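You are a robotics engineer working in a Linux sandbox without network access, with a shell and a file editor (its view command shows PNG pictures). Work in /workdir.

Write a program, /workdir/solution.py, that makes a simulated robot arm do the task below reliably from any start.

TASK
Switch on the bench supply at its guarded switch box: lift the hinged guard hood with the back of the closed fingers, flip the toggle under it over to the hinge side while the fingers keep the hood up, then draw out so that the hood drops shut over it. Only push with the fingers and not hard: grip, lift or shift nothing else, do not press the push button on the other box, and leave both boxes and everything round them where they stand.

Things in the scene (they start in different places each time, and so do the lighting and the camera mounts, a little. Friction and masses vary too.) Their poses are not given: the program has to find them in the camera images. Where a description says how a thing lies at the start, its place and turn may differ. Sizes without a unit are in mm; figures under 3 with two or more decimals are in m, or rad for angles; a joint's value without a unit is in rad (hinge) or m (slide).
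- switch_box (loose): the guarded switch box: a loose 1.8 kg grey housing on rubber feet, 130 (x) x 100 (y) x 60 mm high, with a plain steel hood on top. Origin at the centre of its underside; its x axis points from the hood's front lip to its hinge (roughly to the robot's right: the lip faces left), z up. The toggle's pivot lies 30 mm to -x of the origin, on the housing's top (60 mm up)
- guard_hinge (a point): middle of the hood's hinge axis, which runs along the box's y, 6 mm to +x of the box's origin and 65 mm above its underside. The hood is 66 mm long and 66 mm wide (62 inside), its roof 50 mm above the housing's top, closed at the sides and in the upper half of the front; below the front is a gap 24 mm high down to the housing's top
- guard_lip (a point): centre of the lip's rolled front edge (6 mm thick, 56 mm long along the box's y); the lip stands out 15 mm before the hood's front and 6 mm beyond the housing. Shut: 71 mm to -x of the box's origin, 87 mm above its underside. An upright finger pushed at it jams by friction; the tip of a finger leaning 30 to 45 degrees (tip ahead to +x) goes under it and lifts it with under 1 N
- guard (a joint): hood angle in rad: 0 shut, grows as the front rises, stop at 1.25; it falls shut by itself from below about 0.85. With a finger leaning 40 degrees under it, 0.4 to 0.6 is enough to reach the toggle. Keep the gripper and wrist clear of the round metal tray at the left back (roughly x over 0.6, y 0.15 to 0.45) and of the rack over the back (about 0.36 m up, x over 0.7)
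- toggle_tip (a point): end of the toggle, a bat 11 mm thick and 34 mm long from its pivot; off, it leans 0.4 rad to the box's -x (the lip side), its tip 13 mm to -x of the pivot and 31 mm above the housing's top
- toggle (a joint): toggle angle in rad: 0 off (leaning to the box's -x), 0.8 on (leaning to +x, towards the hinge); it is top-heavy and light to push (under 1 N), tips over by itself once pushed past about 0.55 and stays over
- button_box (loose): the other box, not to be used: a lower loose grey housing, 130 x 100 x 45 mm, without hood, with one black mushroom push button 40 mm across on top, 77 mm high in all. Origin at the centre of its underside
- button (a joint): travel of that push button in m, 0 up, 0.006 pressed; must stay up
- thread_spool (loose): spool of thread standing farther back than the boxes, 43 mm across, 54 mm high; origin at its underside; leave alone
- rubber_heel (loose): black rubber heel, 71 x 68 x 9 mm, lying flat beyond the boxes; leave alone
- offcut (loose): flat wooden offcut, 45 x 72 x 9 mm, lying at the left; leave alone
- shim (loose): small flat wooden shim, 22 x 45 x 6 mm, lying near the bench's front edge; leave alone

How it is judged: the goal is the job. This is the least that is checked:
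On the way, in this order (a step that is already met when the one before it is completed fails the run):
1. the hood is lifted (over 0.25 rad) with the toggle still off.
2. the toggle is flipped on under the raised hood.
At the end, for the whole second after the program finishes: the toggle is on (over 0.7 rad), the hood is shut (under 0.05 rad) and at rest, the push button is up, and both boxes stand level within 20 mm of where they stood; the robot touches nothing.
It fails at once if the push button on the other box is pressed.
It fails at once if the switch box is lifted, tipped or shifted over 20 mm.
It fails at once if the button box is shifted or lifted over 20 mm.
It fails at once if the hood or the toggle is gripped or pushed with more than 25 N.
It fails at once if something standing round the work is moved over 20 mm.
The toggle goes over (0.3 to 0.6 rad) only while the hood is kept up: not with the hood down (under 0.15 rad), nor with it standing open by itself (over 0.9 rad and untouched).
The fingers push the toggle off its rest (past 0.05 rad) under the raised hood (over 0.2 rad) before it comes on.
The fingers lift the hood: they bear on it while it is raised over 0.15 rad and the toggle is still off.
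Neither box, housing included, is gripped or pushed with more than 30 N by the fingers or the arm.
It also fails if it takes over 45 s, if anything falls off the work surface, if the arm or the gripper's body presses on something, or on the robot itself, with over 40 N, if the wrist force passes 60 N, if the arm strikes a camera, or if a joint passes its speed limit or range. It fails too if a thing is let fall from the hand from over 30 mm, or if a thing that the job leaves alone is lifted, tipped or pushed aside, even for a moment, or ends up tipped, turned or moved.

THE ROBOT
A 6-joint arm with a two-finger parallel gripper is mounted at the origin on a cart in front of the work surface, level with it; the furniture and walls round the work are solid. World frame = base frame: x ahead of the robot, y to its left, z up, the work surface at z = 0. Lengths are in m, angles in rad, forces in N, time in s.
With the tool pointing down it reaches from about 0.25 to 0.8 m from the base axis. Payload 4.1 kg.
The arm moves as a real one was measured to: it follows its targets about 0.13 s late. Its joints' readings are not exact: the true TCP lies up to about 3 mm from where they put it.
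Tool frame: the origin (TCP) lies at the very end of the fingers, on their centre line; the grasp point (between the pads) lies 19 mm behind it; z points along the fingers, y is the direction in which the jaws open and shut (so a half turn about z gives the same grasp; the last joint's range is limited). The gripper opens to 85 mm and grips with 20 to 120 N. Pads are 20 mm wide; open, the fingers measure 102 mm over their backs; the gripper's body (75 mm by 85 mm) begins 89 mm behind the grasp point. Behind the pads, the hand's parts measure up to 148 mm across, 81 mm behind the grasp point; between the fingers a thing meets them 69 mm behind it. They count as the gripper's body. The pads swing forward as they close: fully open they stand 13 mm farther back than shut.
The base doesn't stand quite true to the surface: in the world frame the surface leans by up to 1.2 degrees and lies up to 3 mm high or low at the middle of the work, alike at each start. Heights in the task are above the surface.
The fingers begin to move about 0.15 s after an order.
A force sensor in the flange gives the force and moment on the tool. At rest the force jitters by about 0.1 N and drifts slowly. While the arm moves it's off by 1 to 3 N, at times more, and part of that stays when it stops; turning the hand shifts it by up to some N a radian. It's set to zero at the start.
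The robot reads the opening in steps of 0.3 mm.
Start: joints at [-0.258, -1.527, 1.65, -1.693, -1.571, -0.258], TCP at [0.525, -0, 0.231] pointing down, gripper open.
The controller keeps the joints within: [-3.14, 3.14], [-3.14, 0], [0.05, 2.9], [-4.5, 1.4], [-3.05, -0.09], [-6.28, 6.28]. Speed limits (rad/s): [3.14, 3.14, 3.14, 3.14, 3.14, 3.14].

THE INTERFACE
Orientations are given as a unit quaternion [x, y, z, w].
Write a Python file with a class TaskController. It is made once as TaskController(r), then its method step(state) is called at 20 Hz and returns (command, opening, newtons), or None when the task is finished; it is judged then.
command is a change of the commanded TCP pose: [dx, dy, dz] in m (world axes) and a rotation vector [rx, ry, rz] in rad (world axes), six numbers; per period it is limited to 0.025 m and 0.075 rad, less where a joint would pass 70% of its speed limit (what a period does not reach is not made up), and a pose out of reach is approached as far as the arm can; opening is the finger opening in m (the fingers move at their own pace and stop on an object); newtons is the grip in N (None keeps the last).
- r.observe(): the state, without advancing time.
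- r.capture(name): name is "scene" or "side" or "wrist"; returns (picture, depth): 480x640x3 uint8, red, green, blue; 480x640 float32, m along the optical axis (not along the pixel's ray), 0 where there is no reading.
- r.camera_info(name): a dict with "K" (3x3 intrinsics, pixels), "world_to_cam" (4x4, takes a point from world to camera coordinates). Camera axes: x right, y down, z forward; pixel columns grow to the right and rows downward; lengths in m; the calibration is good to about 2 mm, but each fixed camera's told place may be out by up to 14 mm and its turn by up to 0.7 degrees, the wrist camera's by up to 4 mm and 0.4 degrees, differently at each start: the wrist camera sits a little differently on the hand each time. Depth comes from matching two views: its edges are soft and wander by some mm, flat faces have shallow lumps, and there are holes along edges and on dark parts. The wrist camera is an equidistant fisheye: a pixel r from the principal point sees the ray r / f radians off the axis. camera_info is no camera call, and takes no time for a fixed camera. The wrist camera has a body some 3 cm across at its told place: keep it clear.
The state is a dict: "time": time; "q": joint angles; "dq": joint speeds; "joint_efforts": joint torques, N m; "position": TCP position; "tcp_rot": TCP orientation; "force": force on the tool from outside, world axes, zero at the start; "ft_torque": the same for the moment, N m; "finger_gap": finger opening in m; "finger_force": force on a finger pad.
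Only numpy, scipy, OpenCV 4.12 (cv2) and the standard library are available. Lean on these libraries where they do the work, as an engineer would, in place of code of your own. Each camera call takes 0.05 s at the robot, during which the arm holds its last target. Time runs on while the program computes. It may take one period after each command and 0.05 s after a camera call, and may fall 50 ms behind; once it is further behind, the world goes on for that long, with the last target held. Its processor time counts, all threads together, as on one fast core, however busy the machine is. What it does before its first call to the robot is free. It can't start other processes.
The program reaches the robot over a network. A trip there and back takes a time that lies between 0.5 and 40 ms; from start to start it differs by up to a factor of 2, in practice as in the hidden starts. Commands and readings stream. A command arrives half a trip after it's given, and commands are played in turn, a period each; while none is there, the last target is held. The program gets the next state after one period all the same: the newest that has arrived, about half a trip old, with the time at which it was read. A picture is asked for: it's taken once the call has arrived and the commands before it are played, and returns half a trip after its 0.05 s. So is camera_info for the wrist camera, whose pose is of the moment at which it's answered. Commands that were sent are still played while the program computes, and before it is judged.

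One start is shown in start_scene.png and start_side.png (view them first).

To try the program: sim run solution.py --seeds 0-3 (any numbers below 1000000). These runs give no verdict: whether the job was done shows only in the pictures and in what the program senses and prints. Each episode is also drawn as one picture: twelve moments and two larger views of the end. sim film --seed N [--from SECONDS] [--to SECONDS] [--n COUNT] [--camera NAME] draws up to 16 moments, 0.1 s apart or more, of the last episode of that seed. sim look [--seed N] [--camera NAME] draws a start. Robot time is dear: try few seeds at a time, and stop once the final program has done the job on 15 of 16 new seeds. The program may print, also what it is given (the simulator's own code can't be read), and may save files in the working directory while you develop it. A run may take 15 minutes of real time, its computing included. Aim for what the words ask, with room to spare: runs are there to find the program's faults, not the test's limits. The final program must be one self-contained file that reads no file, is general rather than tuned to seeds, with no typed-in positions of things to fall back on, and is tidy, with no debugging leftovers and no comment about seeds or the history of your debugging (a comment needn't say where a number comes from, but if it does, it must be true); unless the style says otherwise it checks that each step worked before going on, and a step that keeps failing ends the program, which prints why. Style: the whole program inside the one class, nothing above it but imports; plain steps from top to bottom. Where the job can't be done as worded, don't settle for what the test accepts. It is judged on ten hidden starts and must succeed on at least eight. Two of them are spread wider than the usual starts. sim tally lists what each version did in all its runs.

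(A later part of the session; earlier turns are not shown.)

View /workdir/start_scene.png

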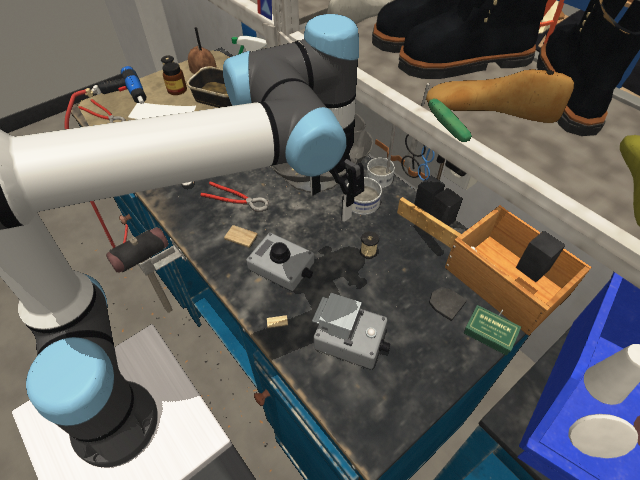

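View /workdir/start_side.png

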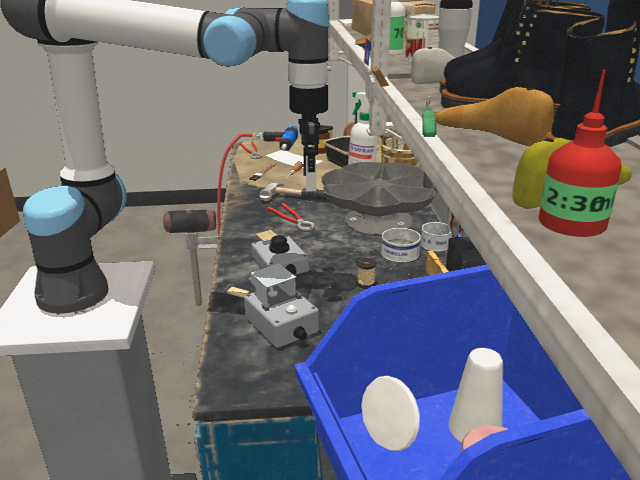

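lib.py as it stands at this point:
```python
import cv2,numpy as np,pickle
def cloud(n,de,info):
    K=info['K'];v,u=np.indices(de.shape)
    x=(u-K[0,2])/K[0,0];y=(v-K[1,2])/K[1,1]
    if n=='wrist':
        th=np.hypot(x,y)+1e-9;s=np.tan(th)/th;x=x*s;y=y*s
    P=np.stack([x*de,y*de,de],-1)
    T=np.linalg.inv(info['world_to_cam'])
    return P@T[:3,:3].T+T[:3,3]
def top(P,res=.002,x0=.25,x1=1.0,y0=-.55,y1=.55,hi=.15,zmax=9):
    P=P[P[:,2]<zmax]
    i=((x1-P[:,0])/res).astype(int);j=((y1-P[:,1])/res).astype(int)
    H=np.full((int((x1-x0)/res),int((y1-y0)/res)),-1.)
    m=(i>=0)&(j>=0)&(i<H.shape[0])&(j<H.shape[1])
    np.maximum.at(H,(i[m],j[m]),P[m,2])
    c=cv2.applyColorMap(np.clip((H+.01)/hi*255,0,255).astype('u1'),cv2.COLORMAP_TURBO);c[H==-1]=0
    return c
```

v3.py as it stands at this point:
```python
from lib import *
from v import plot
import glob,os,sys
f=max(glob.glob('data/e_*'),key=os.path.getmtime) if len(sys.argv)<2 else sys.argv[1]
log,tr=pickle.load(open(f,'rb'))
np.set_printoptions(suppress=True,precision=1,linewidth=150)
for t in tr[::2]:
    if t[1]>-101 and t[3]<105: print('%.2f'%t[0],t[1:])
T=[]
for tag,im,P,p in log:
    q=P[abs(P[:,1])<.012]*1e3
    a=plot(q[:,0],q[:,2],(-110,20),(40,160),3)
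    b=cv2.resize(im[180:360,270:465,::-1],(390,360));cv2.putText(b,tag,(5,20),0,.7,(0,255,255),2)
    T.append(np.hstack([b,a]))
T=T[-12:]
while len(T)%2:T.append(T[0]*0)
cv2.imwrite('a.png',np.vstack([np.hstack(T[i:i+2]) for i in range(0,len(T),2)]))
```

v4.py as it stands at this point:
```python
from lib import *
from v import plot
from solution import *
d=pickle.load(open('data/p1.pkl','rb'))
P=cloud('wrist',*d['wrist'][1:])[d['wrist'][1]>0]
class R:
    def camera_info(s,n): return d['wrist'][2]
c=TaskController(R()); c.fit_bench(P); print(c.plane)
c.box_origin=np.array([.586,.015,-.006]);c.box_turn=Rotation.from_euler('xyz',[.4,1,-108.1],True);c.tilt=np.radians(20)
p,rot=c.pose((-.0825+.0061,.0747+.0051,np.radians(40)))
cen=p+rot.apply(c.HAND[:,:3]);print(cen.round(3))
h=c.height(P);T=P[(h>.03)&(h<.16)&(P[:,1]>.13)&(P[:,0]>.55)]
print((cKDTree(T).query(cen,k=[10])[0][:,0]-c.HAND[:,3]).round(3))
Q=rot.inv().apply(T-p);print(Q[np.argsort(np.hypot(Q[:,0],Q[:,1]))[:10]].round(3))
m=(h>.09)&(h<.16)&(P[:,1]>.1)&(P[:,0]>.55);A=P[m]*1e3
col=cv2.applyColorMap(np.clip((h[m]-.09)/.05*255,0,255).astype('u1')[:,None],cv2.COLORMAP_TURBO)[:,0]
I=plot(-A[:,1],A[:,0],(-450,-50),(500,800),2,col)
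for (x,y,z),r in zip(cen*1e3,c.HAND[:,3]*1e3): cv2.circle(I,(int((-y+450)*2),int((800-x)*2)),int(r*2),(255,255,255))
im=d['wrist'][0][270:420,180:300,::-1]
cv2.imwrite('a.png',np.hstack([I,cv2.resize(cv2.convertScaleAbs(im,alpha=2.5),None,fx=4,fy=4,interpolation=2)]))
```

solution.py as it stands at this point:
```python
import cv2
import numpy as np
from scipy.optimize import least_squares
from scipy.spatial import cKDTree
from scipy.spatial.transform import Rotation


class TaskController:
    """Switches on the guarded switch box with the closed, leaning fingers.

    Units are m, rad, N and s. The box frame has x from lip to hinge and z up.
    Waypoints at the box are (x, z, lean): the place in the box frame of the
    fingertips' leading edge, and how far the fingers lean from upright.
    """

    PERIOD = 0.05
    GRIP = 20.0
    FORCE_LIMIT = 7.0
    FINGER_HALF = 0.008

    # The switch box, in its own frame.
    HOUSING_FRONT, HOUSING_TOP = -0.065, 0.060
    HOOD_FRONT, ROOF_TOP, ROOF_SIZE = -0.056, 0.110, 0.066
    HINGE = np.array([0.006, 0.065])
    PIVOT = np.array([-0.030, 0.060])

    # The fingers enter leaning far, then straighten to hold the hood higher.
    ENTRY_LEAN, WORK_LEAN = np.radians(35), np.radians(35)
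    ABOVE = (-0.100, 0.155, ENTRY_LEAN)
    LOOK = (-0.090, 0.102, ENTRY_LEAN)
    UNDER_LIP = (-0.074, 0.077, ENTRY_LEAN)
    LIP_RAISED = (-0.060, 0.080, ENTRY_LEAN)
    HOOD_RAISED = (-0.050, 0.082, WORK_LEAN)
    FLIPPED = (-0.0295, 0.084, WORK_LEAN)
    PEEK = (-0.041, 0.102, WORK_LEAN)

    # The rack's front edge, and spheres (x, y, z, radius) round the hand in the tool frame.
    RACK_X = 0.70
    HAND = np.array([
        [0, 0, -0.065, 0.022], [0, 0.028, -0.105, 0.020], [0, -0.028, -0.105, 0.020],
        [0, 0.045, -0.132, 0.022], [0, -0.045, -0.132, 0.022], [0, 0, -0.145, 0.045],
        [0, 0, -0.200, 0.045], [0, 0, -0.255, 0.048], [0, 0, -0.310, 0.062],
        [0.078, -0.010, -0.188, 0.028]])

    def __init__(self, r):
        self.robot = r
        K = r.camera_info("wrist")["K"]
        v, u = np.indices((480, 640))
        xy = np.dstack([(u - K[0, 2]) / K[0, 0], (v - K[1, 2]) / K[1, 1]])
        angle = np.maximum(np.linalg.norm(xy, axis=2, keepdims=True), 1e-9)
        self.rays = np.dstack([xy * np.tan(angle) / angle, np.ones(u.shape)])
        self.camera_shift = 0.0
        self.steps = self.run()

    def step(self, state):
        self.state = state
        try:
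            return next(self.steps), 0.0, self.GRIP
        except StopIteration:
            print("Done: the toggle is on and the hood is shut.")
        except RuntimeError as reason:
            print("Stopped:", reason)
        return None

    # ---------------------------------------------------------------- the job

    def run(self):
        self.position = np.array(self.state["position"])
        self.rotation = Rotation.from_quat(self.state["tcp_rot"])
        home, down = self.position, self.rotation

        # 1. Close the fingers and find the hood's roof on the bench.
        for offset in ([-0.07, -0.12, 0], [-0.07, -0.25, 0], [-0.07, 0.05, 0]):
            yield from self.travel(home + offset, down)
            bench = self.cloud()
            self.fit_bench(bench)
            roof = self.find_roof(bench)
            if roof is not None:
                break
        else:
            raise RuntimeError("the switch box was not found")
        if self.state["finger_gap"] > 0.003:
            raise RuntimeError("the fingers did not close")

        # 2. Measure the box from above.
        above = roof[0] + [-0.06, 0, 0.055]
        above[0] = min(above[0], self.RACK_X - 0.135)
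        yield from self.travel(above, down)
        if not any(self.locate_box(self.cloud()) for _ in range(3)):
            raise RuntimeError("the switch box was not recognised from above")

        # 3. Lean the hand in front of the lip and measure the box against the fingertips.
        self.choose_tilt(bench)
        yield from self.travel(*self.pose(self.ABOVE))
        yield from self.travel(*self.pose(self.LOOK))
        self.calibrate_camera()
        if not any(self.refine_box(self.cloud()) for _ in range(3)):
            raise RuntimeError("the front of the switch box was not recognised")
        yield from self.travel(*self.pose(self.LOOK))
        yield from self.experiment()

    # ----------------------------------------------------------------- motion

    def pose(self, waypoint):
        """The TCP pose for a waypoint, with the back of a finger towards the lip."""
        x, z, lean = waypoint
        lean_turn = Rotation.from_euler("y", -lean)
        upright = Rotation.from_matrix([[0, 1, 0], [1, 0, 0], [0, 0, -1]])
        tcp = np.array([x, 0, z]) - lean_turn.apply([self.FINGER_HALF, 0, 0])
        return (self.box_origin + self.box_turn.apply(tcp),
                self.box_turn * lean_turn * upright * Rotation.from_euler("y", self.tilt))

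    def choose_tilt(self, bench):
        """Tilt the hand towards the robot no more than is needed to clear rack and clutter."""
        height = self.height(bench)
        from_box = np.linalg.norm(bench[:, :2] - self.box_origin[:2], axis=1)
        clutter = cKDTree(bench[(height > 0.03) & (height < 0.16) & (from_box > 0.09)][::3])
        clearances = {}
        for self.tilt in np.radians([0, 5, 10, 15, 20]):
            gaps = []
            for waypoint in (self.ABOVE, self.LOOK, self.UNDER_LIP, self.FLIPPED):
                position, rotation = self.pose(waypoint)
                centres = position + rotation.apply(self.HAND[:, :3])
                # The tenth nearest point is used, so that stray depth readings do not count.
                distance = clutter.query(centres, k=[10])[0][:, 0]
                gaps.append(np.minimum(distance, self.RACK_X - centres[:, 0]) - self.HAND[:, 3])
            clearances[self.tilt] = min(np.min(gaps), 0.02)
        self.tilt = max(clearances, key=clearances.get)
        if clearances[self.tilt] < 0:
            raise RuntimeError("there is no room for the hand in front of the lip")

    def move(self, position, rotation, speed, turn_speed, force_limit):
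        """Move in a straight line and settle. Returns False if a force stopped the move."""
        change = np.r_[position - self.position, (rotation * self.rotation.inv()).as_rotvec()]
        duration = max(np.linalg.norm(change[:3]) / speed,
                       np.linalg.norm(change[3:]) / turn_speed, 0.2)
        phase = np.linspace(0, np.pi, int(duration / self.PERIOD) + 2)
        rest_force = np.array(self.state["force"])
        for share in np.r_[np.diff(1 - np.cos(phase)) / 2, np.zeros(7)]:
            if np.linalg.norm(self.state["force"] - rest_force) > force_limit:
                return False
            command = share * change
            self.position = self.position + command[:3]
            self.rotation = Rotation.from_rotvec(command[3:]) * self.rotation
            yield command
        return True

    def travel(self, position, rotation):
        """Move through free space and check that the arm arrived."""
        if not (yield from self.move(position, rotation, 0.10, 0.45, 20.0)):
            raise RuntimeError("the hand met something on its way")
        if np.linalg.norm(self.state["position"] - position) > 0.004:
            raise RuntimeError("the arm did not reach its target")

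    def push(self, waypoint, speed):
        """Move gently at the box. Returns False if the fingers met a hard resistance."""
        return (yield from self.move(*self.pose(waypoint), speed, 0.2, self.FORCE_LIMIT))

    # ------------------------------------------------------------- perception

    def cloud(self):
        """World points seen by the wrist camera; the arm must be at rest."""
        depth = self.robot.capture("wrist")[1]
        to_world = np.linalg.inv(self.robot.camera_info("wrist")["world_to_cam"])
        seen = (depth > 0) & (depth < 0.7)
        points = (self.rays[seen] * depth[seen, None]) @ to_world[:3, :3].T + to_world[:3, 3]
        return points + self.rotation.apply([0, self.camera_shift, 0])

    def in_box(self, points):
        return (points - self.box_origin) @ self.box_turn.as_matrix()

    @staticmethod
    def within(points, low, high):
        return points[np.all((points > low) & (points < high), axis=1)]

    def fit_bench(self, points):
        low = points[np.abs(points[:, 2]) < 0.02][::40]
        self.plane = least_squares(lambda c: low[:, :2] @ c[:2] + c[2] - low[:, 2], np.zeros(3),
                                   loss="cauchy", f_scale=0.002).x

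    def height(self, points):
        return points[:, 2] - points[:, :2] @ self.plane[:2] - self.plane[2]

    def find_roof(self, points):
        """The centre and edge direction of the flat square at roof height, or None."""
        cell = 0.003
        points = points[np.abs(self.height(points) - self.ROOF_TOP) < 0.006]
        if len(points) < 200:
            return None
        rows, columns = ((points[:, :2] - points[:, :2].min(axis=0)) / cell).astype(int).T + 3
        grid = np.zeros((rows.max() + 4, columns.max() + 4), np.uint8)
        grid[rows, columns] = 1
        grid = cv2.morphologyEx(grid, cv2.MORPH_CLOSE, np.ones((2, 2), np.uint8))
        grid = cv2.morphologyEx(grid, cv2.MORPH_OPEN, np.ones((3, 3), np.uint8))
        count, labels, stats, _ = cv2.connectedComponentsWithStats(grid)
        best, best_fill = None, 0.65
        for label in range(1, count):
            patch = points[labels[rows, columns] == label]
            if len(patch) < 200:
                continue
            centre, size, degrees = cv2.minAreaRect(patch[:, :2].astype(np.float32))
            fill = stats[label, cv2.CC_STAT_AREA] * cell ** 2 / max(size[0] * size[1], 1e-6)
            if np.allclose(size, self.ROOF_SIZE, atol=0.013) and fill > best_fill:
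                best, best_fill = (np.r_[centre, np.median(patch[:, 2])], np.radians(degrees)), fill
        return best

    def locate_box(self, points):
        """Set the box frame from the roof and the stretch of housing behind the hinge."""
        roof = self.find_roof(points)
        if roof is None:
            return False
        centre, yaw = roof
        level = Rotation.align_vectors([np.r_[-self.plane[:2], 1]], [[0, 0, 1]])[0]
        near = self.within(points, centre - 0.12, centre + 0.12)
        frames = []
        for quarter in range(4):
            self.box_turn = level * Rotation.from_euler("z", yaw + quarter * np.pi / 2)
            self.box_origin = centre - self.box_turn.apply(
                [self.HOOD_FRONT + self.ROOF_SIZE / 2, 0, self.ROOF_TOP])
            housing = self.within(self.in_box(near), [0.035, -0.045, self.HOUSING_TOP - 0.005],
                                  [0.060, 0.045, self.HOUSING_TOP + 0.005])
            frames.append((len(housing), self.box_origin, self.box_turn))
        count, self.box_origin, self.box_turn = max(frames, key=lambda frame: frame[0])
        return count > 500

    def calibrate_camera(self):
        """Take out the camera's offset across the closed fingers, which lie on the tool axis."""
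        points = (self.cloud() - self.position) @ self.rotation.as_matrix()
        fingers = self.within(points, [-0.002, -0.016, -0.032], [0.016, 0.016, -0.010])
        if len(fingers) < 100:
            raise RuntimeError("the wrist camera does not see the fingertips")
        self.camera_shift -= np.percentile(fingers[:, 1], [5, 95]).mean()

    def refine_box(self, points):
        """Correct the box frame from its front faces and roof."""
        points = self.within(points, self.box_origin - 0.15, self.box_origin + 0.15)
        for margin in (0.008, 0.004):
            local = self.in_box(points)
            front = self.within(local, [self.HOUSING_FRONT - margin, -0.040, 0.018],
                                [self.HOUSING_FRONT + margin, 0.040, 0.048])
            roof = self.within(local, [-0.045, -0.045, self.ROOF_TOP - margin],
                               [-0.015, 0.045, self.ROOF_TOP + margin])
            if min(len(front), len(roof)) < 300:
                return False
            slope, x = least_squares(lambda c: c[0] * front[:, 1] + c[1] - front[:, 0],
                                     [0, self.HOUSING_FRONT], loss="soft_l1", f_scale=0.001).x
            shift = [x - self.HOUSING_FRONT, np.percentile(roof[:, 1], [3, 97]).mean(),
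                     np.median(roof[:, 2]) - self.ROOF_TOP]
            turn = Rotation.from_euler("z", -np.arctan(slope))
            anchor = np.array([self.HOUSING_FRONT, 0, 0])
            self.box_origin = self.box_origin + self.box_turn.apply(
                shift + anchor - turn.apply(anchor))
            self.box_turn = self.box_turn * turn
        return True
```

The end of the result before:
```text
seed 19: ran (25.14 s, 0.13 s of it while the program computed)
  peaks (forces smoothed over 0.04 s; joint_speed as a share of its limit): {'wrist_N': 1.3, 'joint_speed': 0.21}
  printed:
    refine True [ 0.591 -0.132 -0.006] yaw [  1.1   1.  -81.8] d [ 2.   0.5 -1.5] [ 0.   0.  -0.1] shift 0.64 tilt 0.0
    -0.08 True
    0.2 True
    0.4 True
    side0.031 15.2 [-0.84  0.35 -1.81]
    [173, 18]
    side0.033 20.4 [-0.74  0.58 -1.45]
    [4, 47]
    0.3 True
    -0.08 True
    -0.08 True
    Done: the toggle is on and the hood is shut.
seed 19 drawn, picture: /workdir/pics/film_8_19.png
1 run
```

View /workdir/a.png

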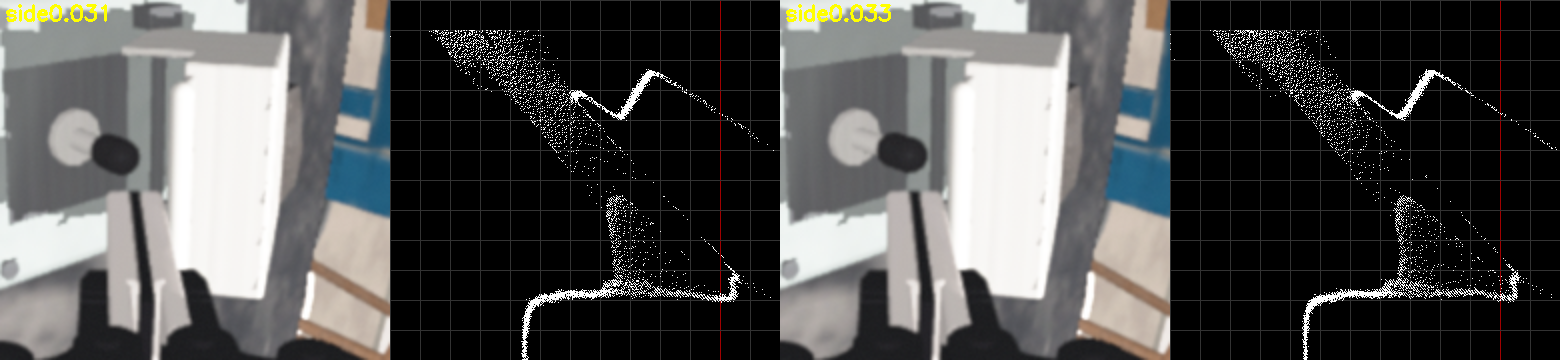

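```bash
cd /workdir; python3 - <<'E'
s=open('solution.py').read()
tail=s[s.index('    # ------------------------------------------------------------- perception'):]
head='''import cv2
import numpy as np
from scipy.optimize import least_squares
from scipy.spatial import cKDTree
from scipy.spatial.transform import Rotation


class TaskController:
    """Switches on the guarded switch box with the closed, leaning fingers.

    The back of the fingers lifts the hood along the lip's own arc, so that nothing has to
    slide and jam. That back has a shoulder which would catch on the lip just as the toggle
    goes over, so the hand rolls a quarter turn under the raised hood and pushes with the lip
    riding on the fingers' smooth side.

    Units are m, rad, N and s. The box frame has x from lip to hinge and z up.
    """

    PERIOD = 0.05
    GRIP = 20.0
    PUSH_LIMIT, BUMP_LIMIT = 7.0, 15.0
    LEAN, ROLL = np.radians(35), np.radians(90)
    HALF_THICKNESS, HALF_WIDTH = 0.008, 0.010  # of the closed fingertips

    # The switch box in its own frame; points are (x, z).
    HOUSING_FRONT, HOUSING_TOP = -0.065, 0.060
    HOOD_FRONT, ROOF_TOP, ROOF_SIZE = -0.056, 0.110, 0.066
    HINGE = np.array([0.006, 0.065])
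    LIP, LIP_RADIUS = np.array([-0.071, 0.087]), 0.003
    PIVOT, BAT_RADIUS, BAT_OFF = np.array([-0.030, 0.060]), 0.0055, -0.4

    # The rack's lower front edge, and spheres (x, y, z, radius) round the hand in the tool frame.
    RACK_X, RACK_Z = 0.70, 0.31
    HAND = np.array([
        [0, 0, -0.065, 0.022], [0, 0.028, -0.105, 0.022], [0, -0.028, -0.105, 0.022],
        [0, 0.045, -0.132, 0.025], [0, -0.045, -0.132, 0.025], [0, 0, -0.145, 0.045],
        [0, 0, -0.200, 0.045], [0, 0, -0.255, 0.045], [0, 0, -0.300, 0.045],
        [0, 0, -0.335, 0.045], [0.078, -0.010, -0.188, 0.028]])

    def __init__(self, r):
        self.robot = r
        K = r.camera_info("wrist")["K"]
        v, u = np.indices((480, 640))
        xy = np.dstack([(u - K[0, 2]) / K[0, 0], (v - K[1, 2]) / K[1, 1]])
        angle = np.maximum(np.linalg.norm(xy, axis=2, keepdims=True), 1e-9)
        self.rays = np.dstack([xy * np.tan(angle) / angle, np.ones(u.shape)])
        self.camera_shift = np.zeros(3)
        self.steps = self.run()

    def step(self, state):
        self.state = state
        try:
            return next(self.steps), 0.0, self.GRIP
        except StopIteration:
            print("Done: the toggle is on and the hood is shut.")
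        except RuntimeError as reason:
            print("Stopped:", reason)
        return None

    # ---------------------------------------------------------------- the job

    def run(self):
        self.position = np.array(self.state["position"])
        self.rotation = Rotation.from_quat(self.state["tcp_rot"])
        home, down = self.position, self.rotation

        # 1. Close the fingers and search the bench for the hood's roof.
        for offset in ([-0.07, -0.12, 0], [-0.07, -0.25, 0], [-0.07, 0.05, 0]):
            yield from self.travel((home + offset, down))
            bench = yield from self.look()
            self.fit_bench(bench)
            roof = self.find_roof(bench)
            if roof is not None:
                break
        else:
            raise RuntimeError("the switch box was not found")
        if self.state["finger_gap"] > 0.003:
            raise RuntimeError("the fingers did not close")

        # 2. Measure the box from above, the camera staying in front of the rack.
        above = roof[0] + [-0.06, 0, 0.055]
        above[0] = min(above[0], self.RACK_X - 0.135)
        yield from self.travel((above, down))
        for _ in range(3):
            view = yield from self.look()
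            if self.locate_box(view):
                break
        else:
            raise RuntimeError("the switch box was not recognised from above")

        # 3. Lean the hand in front of the lip.
        self.choose_posture(np.vstack([bench, view]))
        yield from self.travel(self.path()["clear"])
        yield from self.travel(self.path()["outside"])

        # 4. Measure the box against the fingertips, go under the lip and lift the hood.
        for _ in range(2):
            yield from self.measure_front()
            path = self.path()
            yield from self.travel(path["outside"])
            if (yield from self.push([path["under_lip"], path["lifted"], path["peek"]], 0.04)):
                view = yield from self.look()
                if self.hood_angle(view) > 0.45:
                    break
                yield from self.travel(path["lifted"], 0.04)
            yield from self.draw_out(path)
        else:
            raise RuntimeError("the hood could not be lifted")

        # 5. Roll the hand, push the toggle over and look at it; go deeper if it is not on.
        switched_on = False
        for deeper in (0.0, 0.003):
            path = self.path(deeper)
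            yield from self.travel(path["rolled"], 0.04)
            if (yield from self.push([path["at_toggle"]], 0.025)):
                yield from self.push([path["flipped"]], 0.015)
            yield from self.travel(path["backed_off"], 0.04)
            yield from self.travel(path["peek"], 0.04)
            view = yield from self.look()
            switched_on = 0.65 < self.toggle_angle(view) < 1.0
            if switched_on or self.state["time"] > 30:
                break

        # 6. Draw out, which lets the hood down, and check that it is shut.
        yield from self.travel(path["lifted"], 0.04)
        yield from self.draw_out(path)
        view = yield from self.look()
        yield from self.travel(path["clear"])
        if not switched_on:
            raise RuntimeError("the toggle was not seen to go over")
        if not abs(self.hood_angle(view)) < 0.05:
            raise RuntimeError("the hood did not shut")

    def measure_front(self):
        for _ in range(3):
            if self.calibrate_camera((yield from self.look())):
                if self.refine_box((yield from self.look())):
                    return
        raise RuntimeError("the fingertips or the front of the box were not recognised")

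    def draw_out(self, path):
        yield from self.travel(path["released"], 0.04)
        yield from self.travel(path["outside"], 0.04)

    # --------------------------------------------------------------- planning

    def path(self, deeper=0.0):
        """The named TCP poses at the box."""
        return {
            "clear": self.pose([-0.095, 0.155], self.LEAN),
            "outside": self.pose_at_lip(-0.08, -0.025, self.LEAN),
            "under_lip": self.pose_at_lip(-0.08, 0.014, self.entry_lean),
            "lifted": self.pose_at_lip(0.25, 0.011, self.entry_lean),
            "peek": self.pose_at_lip(0.62, 0.013, self.LEAN, aside=-0.012),
            "rolled": self.pose_at_lip(0.38, 0.015, self.LEAN, roll=self.ROLL),
            "at_toggle": self.pose([-0.050, 0.081], self.LEAN, roll=self.ROLL),
            "flipped": self.pose([-0.028 + deeper, 0.085], self.LEAN, roll=self.ROLL),
            "backed_off": self.pose_at_lip(0.45, 0.016, self.LEAN, roll=self.ROLL),
            "released": self.pose_at_lip(-0.08, 0.005, self.entry_lean),
        }

    def pose_at_lip(self, hood, depth, lean, roll=0.0, aside=0.0):
        """The pose that holds the hood at an angle, the fingertips `depth` past the lip."""
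        c, s = np.cos(hood), np.sin(hood)
        lip = self.HINGE + np.array([[c, s], [-s, c]]) @ (self.LIP - self.HINGE)
        along = np.array([np.sin(lean), -np.cos(lean)])
        across = np.array([np.cos(lean), np.sin(lean)])
        return self.pose(lip + depth * along - self.LIP_RADIUS * across, lean, roll, aside)

    def pose(self, edge, lean, roll=0.0, aside=0.0):
        """The pose that puts the fingertips' leading edge at (x, z) in the box frame."""
        leaning = Rotation.from_euler("y", -lean)
        upright = Rotation.from_matrix([[0, 1, 0], [1, 0, 0], [0, 0, -1]])
        half = self.HALF_WIDTH if roll else self.HALF_THICKNESS
        tcp = np.array([edge[0], aside, edge[1]]) - leaning.apply([half, 0, 0])
        turn = leaning * upright * Rotation.from_euler("YZ", [self.tilt, roll])
        return self.box_origin + self.box_turn.apply(tcp), self.box_turn * turn

    def choose_posture(self, points):
        """Enter steeper, or tilt towards the robot, as far as is needed to keep clear."""
        points = points[::4]
        height = self.height(points)
        from_box = np.linalg.norm(points[:, :2] - self.box_origin[:2], axis=1)
        clutter = cKDTree(points[(height > 0.03) & (height < 0.145) & (from_box > 0.09)])
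        clearances = {}
        for self.tilt in np.radians([0, 4, 8, 12, 16]):
            for self.entry_lean in np.radians([35, 30, 25, 20]):
                centres = np.array([position + rotation.apply(self.HAND[:, :3])
                                    for position, rotation in self.path().values()])
                # The tenth nearest point is used, so that stray depth readings do not count.
                to_clutter = clutter.query(centres, k=[10], distance_upper_bound=0.07)[0][..., 0]
                to_rack = np.hypot(np.maximum(self.RACK_X - centres[..., 0], 0),
                                   np.maximum(self.RACK_Z - centres[..., 2], 0))
                gap = np.min(np.minimum(to_clutter, to_rack) - self.HAND[:, 3])
                if gap > 0.012:
                    return
                clearances[self.tilt, self.entry_lean] = gap
        self.tilt, self.entry_lean = max(clearances, key=clearances.get)
        if max(clearances.values()) < 0:
            raise RuntimeError("there is no room for the hand in front of the lip")

    # ----------------------------------------------------------------- motion

    def move(self, pose, speed, force_limit):
        """Move smoothly in a straight line. Returns False if a force stopped the move."""
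        position, rotation = pose
        change = np.r_[position - self.position, (rotation * self.rotation.inv()).as_rotvec()]
        duration = max(np.linalg.norm(change[:3]) / speed, np.linalg.norm(change[3:]) / 0.8, 0.2)
        phase = np.linspace(0, np.pi, int(duration / self.PERIOD) + 2)
        rest_force = np.array(self.state["force"])
        for share in np.r_[np.diff(1 - np.cos(phase)) / 2, np.zeros(4)]:
            if np.linalg.norm(self.state["force"] - rest_force) > force_limit:
                return False
            command = share * change
            self.position = self.position + command[:3]
            self.rotation = Rotation.from_rotvec(command[3:]) * self.rotation
            yield command
        return True

    def travel(self, pose, speed=0.12):
        """Move where no resistance is expected and check that the arm arrived."""
        if not (yield from self.move(pose, speed, self.BUMP_LIMIT)):
            raise RuntimeError("the hand met something on its way")
        if np.linalg.norm(self.state["position"] - pose[0]) > 0.005:
            raise RuntimeError("the arm did not reach its target")

    def push(self, poses, speed):
        """Move gently through the poses. Returns False at the first firm resistance."""
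        for pose in poses:
            if not (yield from self.move(pose, speed, self.PUSH_LIMIT)):
                return False
        return True

'''
a=tail.index('    def cloud');b=tail.index('    def in_box')
tail=tail[:a]+'''    def look(self):
        """Let the arm come to rest and return the world points that the wrist camera sees."""
        for _ in range(3):
            yield np.zeros(6)
        depth = self.robot.capture("wrist")[1]
        to_world = np.linalg.inv(self.robot.camera_info("wrist")["world_to_cam"])
        seen = (depth > 0) & (depth < 0.7)
        points = (self.rays[seen] * depth[seen, None]) @ to_world[:3, :3].T + to_world[:3, 3]
        return points + self.rotation.apply(self.camera_shift)

'''+tail[b:]
a=tail.index('    def calibrate_camera');b=tail.index('    def refine_box')
tail=tail[:a]+'''    def calibrate_camera(self, points):
        """Take out the camera's offset across the closed fingers, which lie on the tool axis."""
        points = (points - self.state["position"]) @ self.rotation.as_matrix()
        fingers = self.within(points, [0, -0.016, -0.032], [0.018, 0.016, -0.010])
        if len(fingers) < 100:
            return False
        self.camera_shift += [self.HALF_WIDTH - np.median(fingers[:, 0]),
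                              -np.percentile(fingers[:, 1], [5, 95]).mean(), 0]
        return True

'''+tail[b:]+'''
    def hood_angle(self, points):
        """The hood's angle, from the points of its roof; NaN if the roof is not seen."""
        local = self.within(self.in_box(points), [-0.06, -0.025, 0.10], [0.06, 0.025, 0.14])
        x, z = (local[:, [0, 2]] - self.HINGE).T
        radius = np.hypot(x, z)
        roof = (radius > 0.052) & (radius < 0.062)
        if roof.sum() < 30:
            return np.nan
        shut = np.arcsin((self.ROOF_TOP - self.HINGE[1]) / radius[roof])
        return np.median(np.arctan2(z[roof], -x[roof]) - shut)

    def toggle_angle(self, points):
        """The toggle's angle, from the side of the bat that faces the lip; NaN if not seen."""
        local = self.within(self.in_box(points), [-0.055, -0.004, 0.073], [-0.005, 0.004, 0.09])
        x, z = (local[:, [0, 2]] - self.PIVOT).T
        if len(x) < 15:
            return np.nan
        angles = np.arctan2(x, z) + np.arcsin(self.BAT_RADIUS / np.hypot(x, z))
        return np.percentile(angles, 20) - self.BAT_OFF
'''
open('solution.py','w').write(head+tail)
E
cat > hook.txt <<'E'

import pickle
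Base=TaskController
class TaskController(Base):
    def __init__(s,r):
        super().__init__(r); s.log=[]; s.tr=[]; s.fm=[]
    def step(s,st):
        if hasattr(s,'box_origin'): s.tr.append(np.r_[st['time'],s.in_box(st['position'])*1e3,s.box_turn.inv().apply(st['force'])])
        out=super().step(st)
        if out is None:
            print('F',' '.join(s.fm))
            if hasattr(s,'box_origin'): pickle.dump((s.log,s.tr),open(f'data/e_{s.box_origin[0]*1e3:.0f}_{s.box_origin[1]*1e3:.0f}.pkl','wb'))
        return out
    def move(s,*a):
        n=len(s.tr); ok=yield from super().move(*a)
        if n:
            F=np.array(s.tr[n-1:])[:,4:]; s.fm.append('%.1f%s'%(np.linalg.norm(F-F[0],axis=1).max(),'' if ok else '!'))
        return ok
    def refine_box(s,p):
        o,R=s.box_origin,s.box_turn; ok=super().refine_box(p)
        print('refine',ok,s.box_origin.round(3),'yaw',s.box_turn.as_euler('xyz',True).round(1)[2],'d',(R.inv().apply(s.box_origin-o)*1e3).round(1),(R.inv()*s.box_turn).as_rotvec(True).round(1)[2],'shift',(s.camera_shift*1e3).round(1),'tilt',np.degrees([s.tilt,s.entry_lean]))
        return ok
    def keep(s,tag,p):
        s.log.append((tag,s.robot.capture('wrist')[0],s.within(s.in_box(p),-.15,.15).astype('f4'),0))
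    def hood_angle(s,p):
        a=super().hood_angle(p); print('t %.1f hood %.3f toggle %.2f'%(s.state['time'],a,super().toggle_angle(p))); s.keep('hood',p); return a
    def toggle_angle(s,p):
        a=super().toggle_angle(p); print('t %.1f toggle %.2f'%(s.state['time'],a)); s.keep('toggle',p); return a
E
cat > off.py <<'E'
from lib import *
from solution import *
import time
d=pickle.load(open('data/p1.pkl','rb'))
P=cloud('wrist',*d['wrist'][1:])[d['wrist'][1]>0]
class R:
    def camera_info(s,n): return d['wrist'][2]
c=TaskController(R()); c.fit_bench(P)
for f in ['data/e_590_-132.pkl','data/e_591_-132.pkl']:
    c.box_origin=np.zeros(3);c.box_turn=Rotation.identity()
    for tag,im,Q,_ in pickle.load(open(f,'rb'))[0]: print(tag,round(c.hood_angle(Q),2),round(c.toggle_angle(Q),2))
P=P[P[:,1]>.12]
for x,y,yaw in [(.586,.015,-108),(.6,.05,-90),(.6,.05,-115),(.62,.06,-120),(.55,.07,-120),(.6,-.2,-125),(.5,0,-90)]:
    c.box_origin=np.array([x,y,P[0,0]*0+c.plane@[x,y,1]]);c.box_turn=Rotation.from_euler('xyz',[.4,1,yaw],True)
    t=time.time()
    try: c.choose_posture(P); print(x,y,yaw,np.degrees([c.tilt,c.entry_lean]),time.time()-t)
    except RuntimeError as e: print(x,y,yaw,e)
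c.tilt=0;c.box_turn=Rotation.identity();print(c.pose([0,0],c.LEAN,c.ROLL)[1].as_matrix().round(2))
E
python3 off.py
```

```text
high 0.59 0.04
side 0.58 0.07
inTrue 0.24 -0.14
-0.04True 0.39 -0.35
-0.035True 0.45 -0.16
-0.033True 0.48 -0.08
-0.031True 0.5 0.04
-0.029False 0.52 0.18
high 0.58 0.79
side 0.59 0.81
side0.031 0.56 0.37
side0.033 0.57 0.46
0.586 0.015 -108 there is no room for the hand in front of the lip
0.6 0.05 -90 [ 8. 30.] 0.02143073081970215
0.6 0.05 -115 there is no room for the hand in front of the lip
0.62 0.06 -120 there is no room for the hand in front of the lip
0.55 0.07 -120 there is no room for the hand in front of the lip
0.6 -0.2 -125 there is no room for the hand in front of the lip
0.5 0 -90 [ 0. 35.] 0.005986452102661133
[[ 0.82  0.    0.57]
 [ 0.   -1.   -0.  ]
 [ 0.57  0.   -0.82]]
```

```bash
cd /workdir; cat >> off.py <<'E'
h=c.height(P);cl=cKDTree(P[(h>.03)&(h<.145)][::4])
for x,y,yaw in [(.586,.015,-108),(.6,.05,-115),(.6,-.2,-125)]:
  c.box_origin=np.array([x,y,c.plane@[x,y,1]]);c.box_turn=Rotation.from_euler('xyz',[.4,1,yaw],True)
  for t,l in [(4,30),(8,25),(16,20)]:
    c.tilt,c.entry_lean=np.radians([t,l]);o=[]
    for k,(p,r) in c.path().items():
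        C=p+r.apply(c.HAND[:,:3]);a=cl.query(C,k=[10])[0][:,0]-c.HAND[:,3]
        b=np.hypot(np.maximum(c.RACK_X-C[:,0],0),np.maximum(c.RACK_Z-C[:,2],0))-c.HAND[:,3]
        o.append('%s %d(%d)/%d(%d)'%(k[:5],a.min()*1e3,a.argmin(),b.min()*1e3,b.argmin()))
    print(x,y,yaw,t,l,*o)
E
python3 off.py | tail -9
```

```text
0.586 0.015 -108 4 30 clear 78(0)/-28(10) outsi 27(2)/6(9) under 14(4)/20(9) lifte 42(4)/22(10) peek 58(4)/15(10) rolle 62(5)/18(9) at_to 46(5)/18(9) flipp 61(5)/25(9) backe 67(5)/19(9) relea 20(4)/19(9)
0.586 0.015 -108 8 25 clear 79(0)/-27(10) outsi 26(2)/24(10) under 25(4)/39(10) lifte 53(4)/14(10) peek 60(4)/18(10) rolle 62(5)/40(9) at_to 47(5)/40(9) flipp 63(5)/47(9) backe 67(5)/41(9) relea 31(4)/31(10)
0.586 0.015 -108 16 20 clear 79(0)/-2(10) outsi 28(2)/27(10) under 37(4)/42(10) lifte 65(4)/28(10) peek 62(4)/35(10) rolle 64(5)/77(7) at_to 49(5)/80(7) flipp 66(5)/86(7) backe 69(5)/79(7) relea 43(4)/36(10)
0.6 0.05 -115 4 30 clear 67(0)/-41(9) outsi 15(0)/-40(9) under 6(2)/-21(9) lifte 30(0)/-17(9) peek 45(2)/-7(9) rolle 33(0)/-24(9) at_to 25(0)/-24(9) flipp 42(5)/-15(9) backe 39(0)/-23(9) relea 10(0)/-23(9)
0.6 0.05 -115 8 25 clear 66(0)/-28(10) outsi 15(0)/-18(9) under 9(2)/10(9) lifte 35(0)/9(10) peek 45(2)/8(10) rolle 34(0)/-3(9) at_to 26(0)/-2(9) flipp 41(5)/6(9) backe 39(0)/-1(9) relea 16(2)/9(9)
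0.6 0.05 -115 16 20 clear 63(0)/-28(10) outsi 14(0)/18(10) under 13(2)/26(10) lifte 41(2)/4(10) peek 44(2)/10(10) rolle 36(0)/38(7) at_to 28(5)/39(8) flipp 39(5)/49(8) backe 42(0)/40(7) relea 19(2)/18(10)
0.6 -0.2 -125 4 30 clear 185(4)/-45(6) outsi 165(4)/-45(8) under 180(4)/-45(8) lifte 194(4)/-45(8) peek 203(4)/-45(9) rolle 203(6)/-45(8) at_to 194(6)/-45(8) flipp 213(6)/-45(9) backe 208(6)/-45(8) relea 179(4)/-45(8)
0.6 -0.2 -125 8 25 clear 180(4)/-45(7) outsi 160(4)/-45(8) under 184(4)/-25(9) lifte 198(4)/-20(9) peek 199(4)/-26(9) rolle 197(6)/-44(9) at_to 188(6)/-43(9) flipp 207(6)/-31(9) backe 202(6)/-41(9) relea 183(4)/-27(9)
0.6 -0.2 -125 16 20 clear 171(4)/-28(10) outsi 151(4)/-24(9) under 184(4)/26(7) lifte 199(4)/3(10) peek 193(4)/10(10) rolle 187(6)/-3(9) at_to 177(7)/-3(9) flipp 195(7)/9(9) backe 192(6)/-1(9) relea 184(4)/22(10)
```

```bash
cd /workdir; sed -i 's/\[-0.095, 0.155\]/[-0.098, 0.122]/; s/RACK_X - 0.135/RACK_X - 0.16/; s/-0.188, 0.028\]/-0.188, 0.025]/; s/\[0, 4, 8, 12, 16\]/[0, 4, 8, 12, 16, 20]/' solution.py; python3 off.py | sed -n 13,19p; cat solution.py hook.txt > dev.py; sim run dev.py --seeds 11,12,19
```

```text
0.586 0.015 -108 [20. 30.] 0.0512995719909668
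0.6 0.05 -90 [ 0. 25.] 0.009130477905273438
0.6 0.05 -115 there is no room for the hand in front of the lip
0.62 0.06 -120 there is no room for the hand in front of the lip
0.55 0.07 -120 [20. 20.] 0.05033755302429199
0.6 -0.2 -125 there is no room for the hand in front of the lip
0.5 0 -90 [ 0. 35.] 0.0076427459716796875
seed 11: ran (23.23 s, 0.15 s of it while the program computed)
  peaks (forces smoothed over 0.04 s; joint_speed as a share of its limit): {'wrist_N': 1.21, 'joint_speed': 0.39}
  printed:
    refine True [ 0.591  0.014 -0.004] yaw -108.1 d [-1.5  4.1 -0.2] 0.1 shift [ 4.9 -2.7  0. ] tilt [16. 30.]
    t 9.8 hood 0.612 toggle 0.05
    t 18.2 toggle 0.81
    t 21.9 hood 0.001 toggle nan
    Done: the toggle is on and the hood is shut.
    F 1.9 0.9 1.8 1.1 1.4 2.6 1.7 1.6 2.4 2.5 2.0 1.5 1.4 2.8
seed 12: ran (23.68 s, 0.06 s of it while the program computed)
  peaks (forces smoothed over 0.04 s; joint_speed as a share of its limit): {'wrist_N': 1.29, 'joint_speed': 0.4}
  printed:
    refine True [ 0.46   0.119 -0.001] yaw -47.9 d [-1.5  0.7 -2.2] 0.4 shift [-0.3 -0.6  0. ] tilt [ 0. 35.]
    t 10.4 hood 0.593 toggle 0.07
    t 18.7 toggle 0.82
    t 22.3 hood 0.006 toggle nan
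    Done: the toggle is on and the hood is shut.
    F 2.1 1.3 1.4 1.1 2.0 2.6 1.0 1.4 1.6 2.5 1.1 1.6 1.3 1.9
seed 19: ran (22.08 s, 0.08 s of it while the program computed)
  peaks (forces smoothed over 0.04 s; joint_speed as a share of its limit): {'wrist_N': 1.3, 'joint_speed': 0.4}
  printed:
    refine True [ 0.593 -0.132 -0.006] yaw -81.6 d [ 2.5  2.8 -1.5] -0.8 shift [2.  0.9 0. ] tilt [ 0. 35.]
    t 8.8 hood 0.613 toggle 0.08
    t 17.1 toggle 0.80
    t 20.7 hood 0.003 toggle nan
    Done: the toggle is on and the hood is shut.
    F 2.2 1.1 2.0 1.6 1.6 2.6 2.0 2.0 1.9 2.4 1.6 1.2 1.2 1.5
seed 11 drawn, picture: /workdir/pics/film_11_11.png
seed 12 drawn, picture: /workdir/pics/film_11_12.png
seed 19 drawn, picture: /workdir/pics/film_11_19.png
3 run
```

View /workdir/pics/film_11_11.png

```bash
cd /workdir; sim film --seed 12 --from 8 --to 21 --n 12 --camera side; python3 v3.py data/e_591_14.pkl >/dev/null
```

View /workdir/a.png

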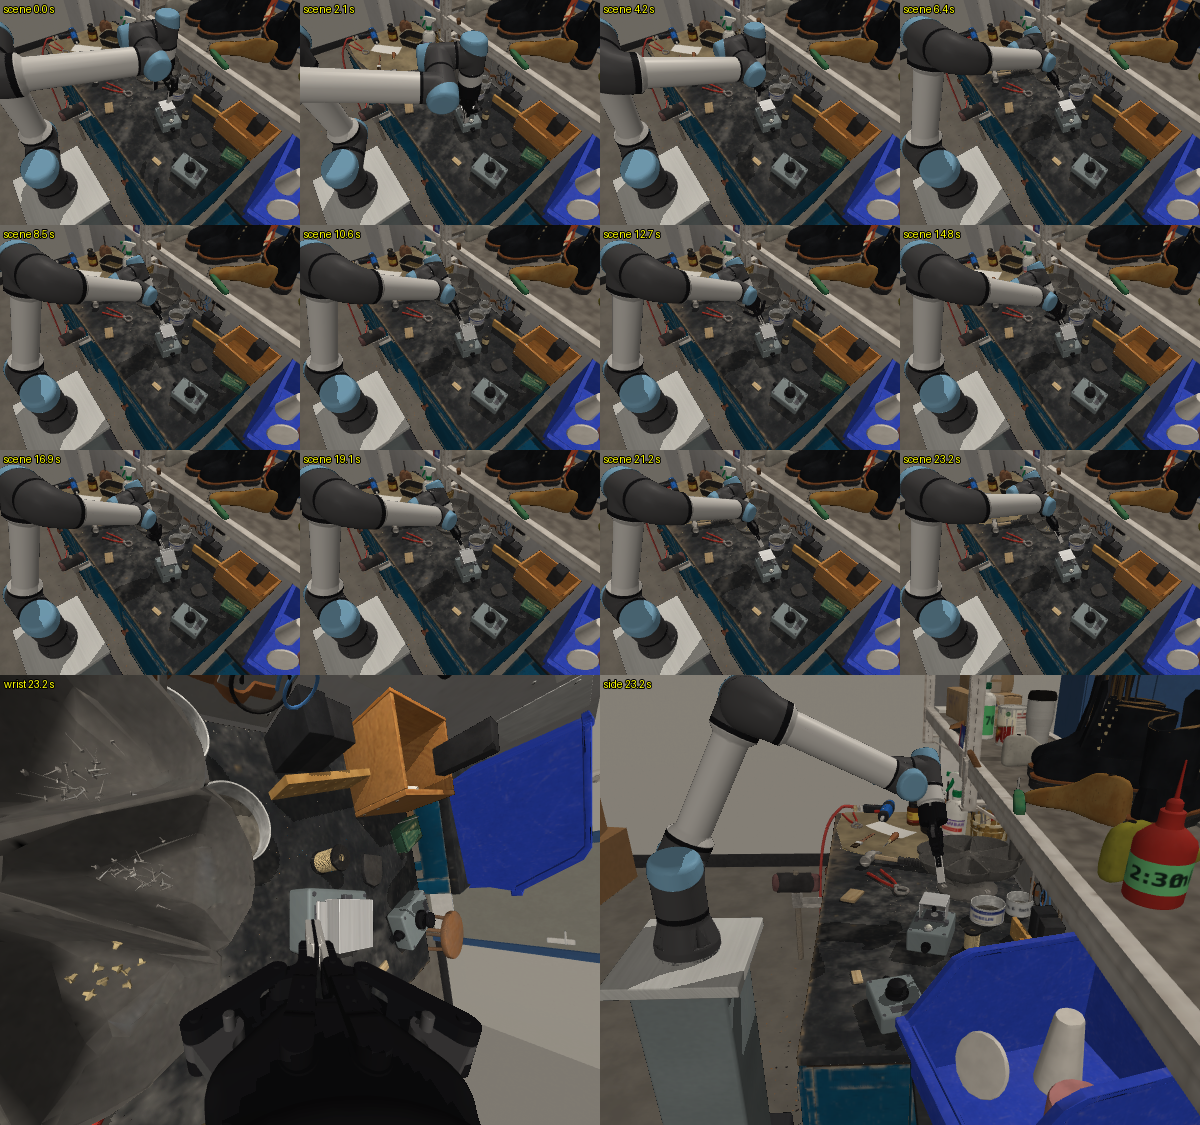

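```text
picture: /workdir/pics/part_1_12.png
```

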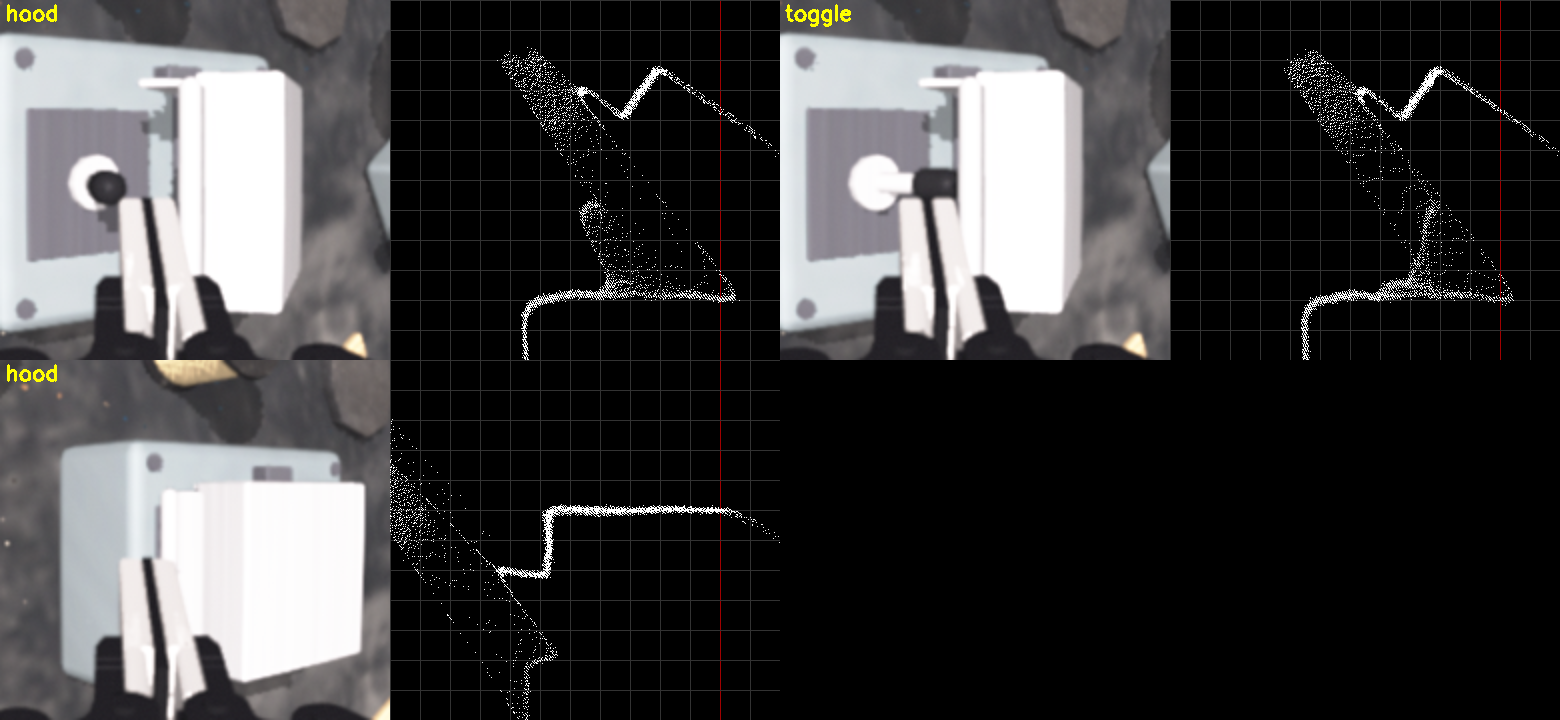

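```bash
cd /workdir; F=""; for s in $(seq 30 71); do F="$F $(sim look --seed $s --camera wrist | awk '{print $2}')"; done; python3 - $F <<'E'
import cv2,numpy as np,sys
I=[]
for k,f in enumerate(sys.argv[1:]):
    i=cv2.resize(cv2.imread(f)[40:380,100:],(270,170),interpolation=cv2.INTER_AREA);cv2.putText(i,str(30+k),(3,20),0,.7,(0,255,255),2);I.append(i)
cv2.imwrite('a.png',np.vstack([np.hstack(I[i:i+6]) for i in range(0,42,6)]))
E
```

View /workdir/a.png

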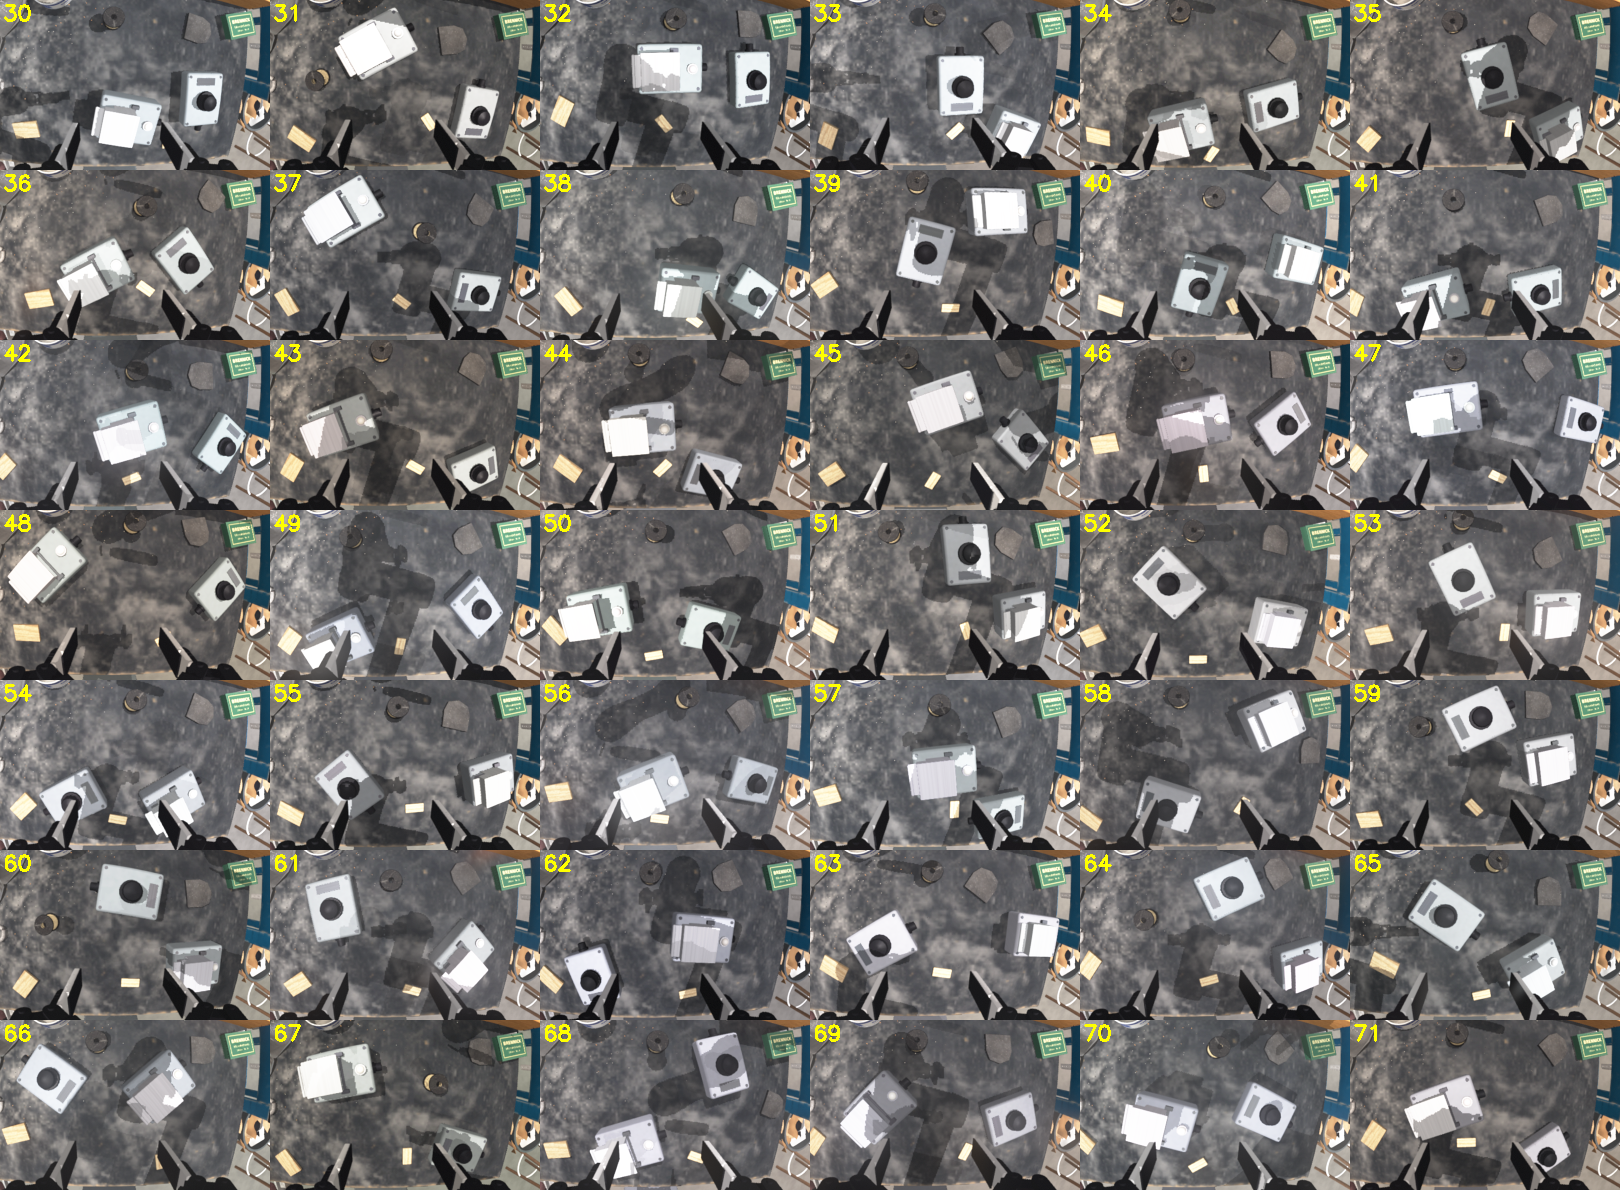

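```bash
cd /workdir; sed -i 's/RACK_X, RACK_Z = 0.70, 0.31/RACK_X, RACK_Z = 0.70, 0.32/' solution.py; cat > off2.py <<'E'
from lib import *
from solution import *
d=pickle.load(open('data/p1.pkl','rb'))
P=cloud('wrist',*d['wrist'][1:])[d['wrist'][1]>0]
class R:
    def camera_info(s,n): return d['wrist'][2]
c=TaskController(R()); c.fit_bench(P);P=P[P[:,1]>.12]
h=c.height(P);cl=cKDTree(P[(h>.03)&(h<.145)][::4])
for x in (.57,.6,.63):
 for y in (-.2,0,.06,.12):
  row=[]
  for yaw in (-60,-75,-90,-100,-110):
   c.box_origin=np.array([x,y,c.plane@[x,y,1]]);c.box_turn=Rotation.from_euler('xyz',[.4,1,yaw],True)
   best=(-1,)
   for t in (0,4,8,12,16,20):
    for l in (35,30,25,20):
     c.tilt,c.entry_lean=np.radians([t,l]);o=[]
     for k,(p,r) in c.path().items():
        C=p+r.apply(c.HAND[:,:3]);a=cl.query(C,k=[10])[0][:,0]-c.HAND[:,3]
        b=np.hypot(np.maximum(c.RACK_X-C[:,0],0),np.maximum(c.RACK_Z-C[:,2],0))-c.HAND[:,3]
        o+=[(a.min(),k[:3],'T%d'%a.argmin(),t,l),(b.min(),k[:3],'R%d'%b.argmin(),t,l)]
     if best[0]<.012 and min(o)[0]>best[0]: best=min(o)
   row.append('%4d %s %-3s %2d/%2d'%(best[0]*1e3,*best[1:]))
  print('%.2f %5.2f'%(x,y),'|'.join(row))
E
python3 off2.py
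```

```text
0.57 -0.20  139 pee R10  0/35|  98 cle R10  0/35|  50 cle R10  0/35|  30 cle R10  0/35|  20 cle R10  8/35
0.57  0.00   87 und T10  0/35|  71 und T4   0/35|  35 und T4   0/35|  19 und T4   0/35|  14 und T4   8/35
0.57  0.06   68 at_ T4   0/35|  45 und T4   0/35|  19 und T4   0/30|  17 und T2   0/25|  14 und T2   8/25
0.57  0.12   47 at_ T2   0/35|  28 rel T0   0/35|  13 und T0   4/20|  11 out T0  20/20|   0 und T0  20/20
0.60 -0.20  111 pee R10  0/35|  72 cle R10  0/35|  32 cle R10  0/35|  23 cle R10  4/35|  17 cle R10 12/35
0.60  0.00   77 und T10  0/35|  50 und T4   0/35|  19 und T4   0/35|  17 cle R10  4/30|  12 cle R10 12/30
0.60  0.06   55 at_ T4   0/35|  21 und T4   0/35|  15 und T2   0/25|  15 out T0   4/20|  11 out T0  20/20
0.60  0.12   30 und T0   0/35|  12 und T0   4/20|   4 und T0  20/20|  -6 und T0   0/35|  -4 at_ T0   8/35
0.63 -0.20   84 fli R10  0/35|  48 cle R10  0/35|  26 cle R10  0/35|  19 cle R10  8/35|  14 cle R10 20/35
0.63  0.00   72 at_ T4   0/35|  32 und T4   0/35|  19 und T4   0/30|  14 cle R10  8/30|  10 cle R10 16/30
0.63  0.06   39 und T4   0/35|  13 und T2   0/30|  12 out T0   4/20|   9 out T0  12/20|   4 und T0  20/20
0.63  0.12   12 und T0   4/30|   6 und T0  20/20|  -3 at_ T0   4/35|  -4 at_ T0  16/35|  -9 und T0  20/20
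```

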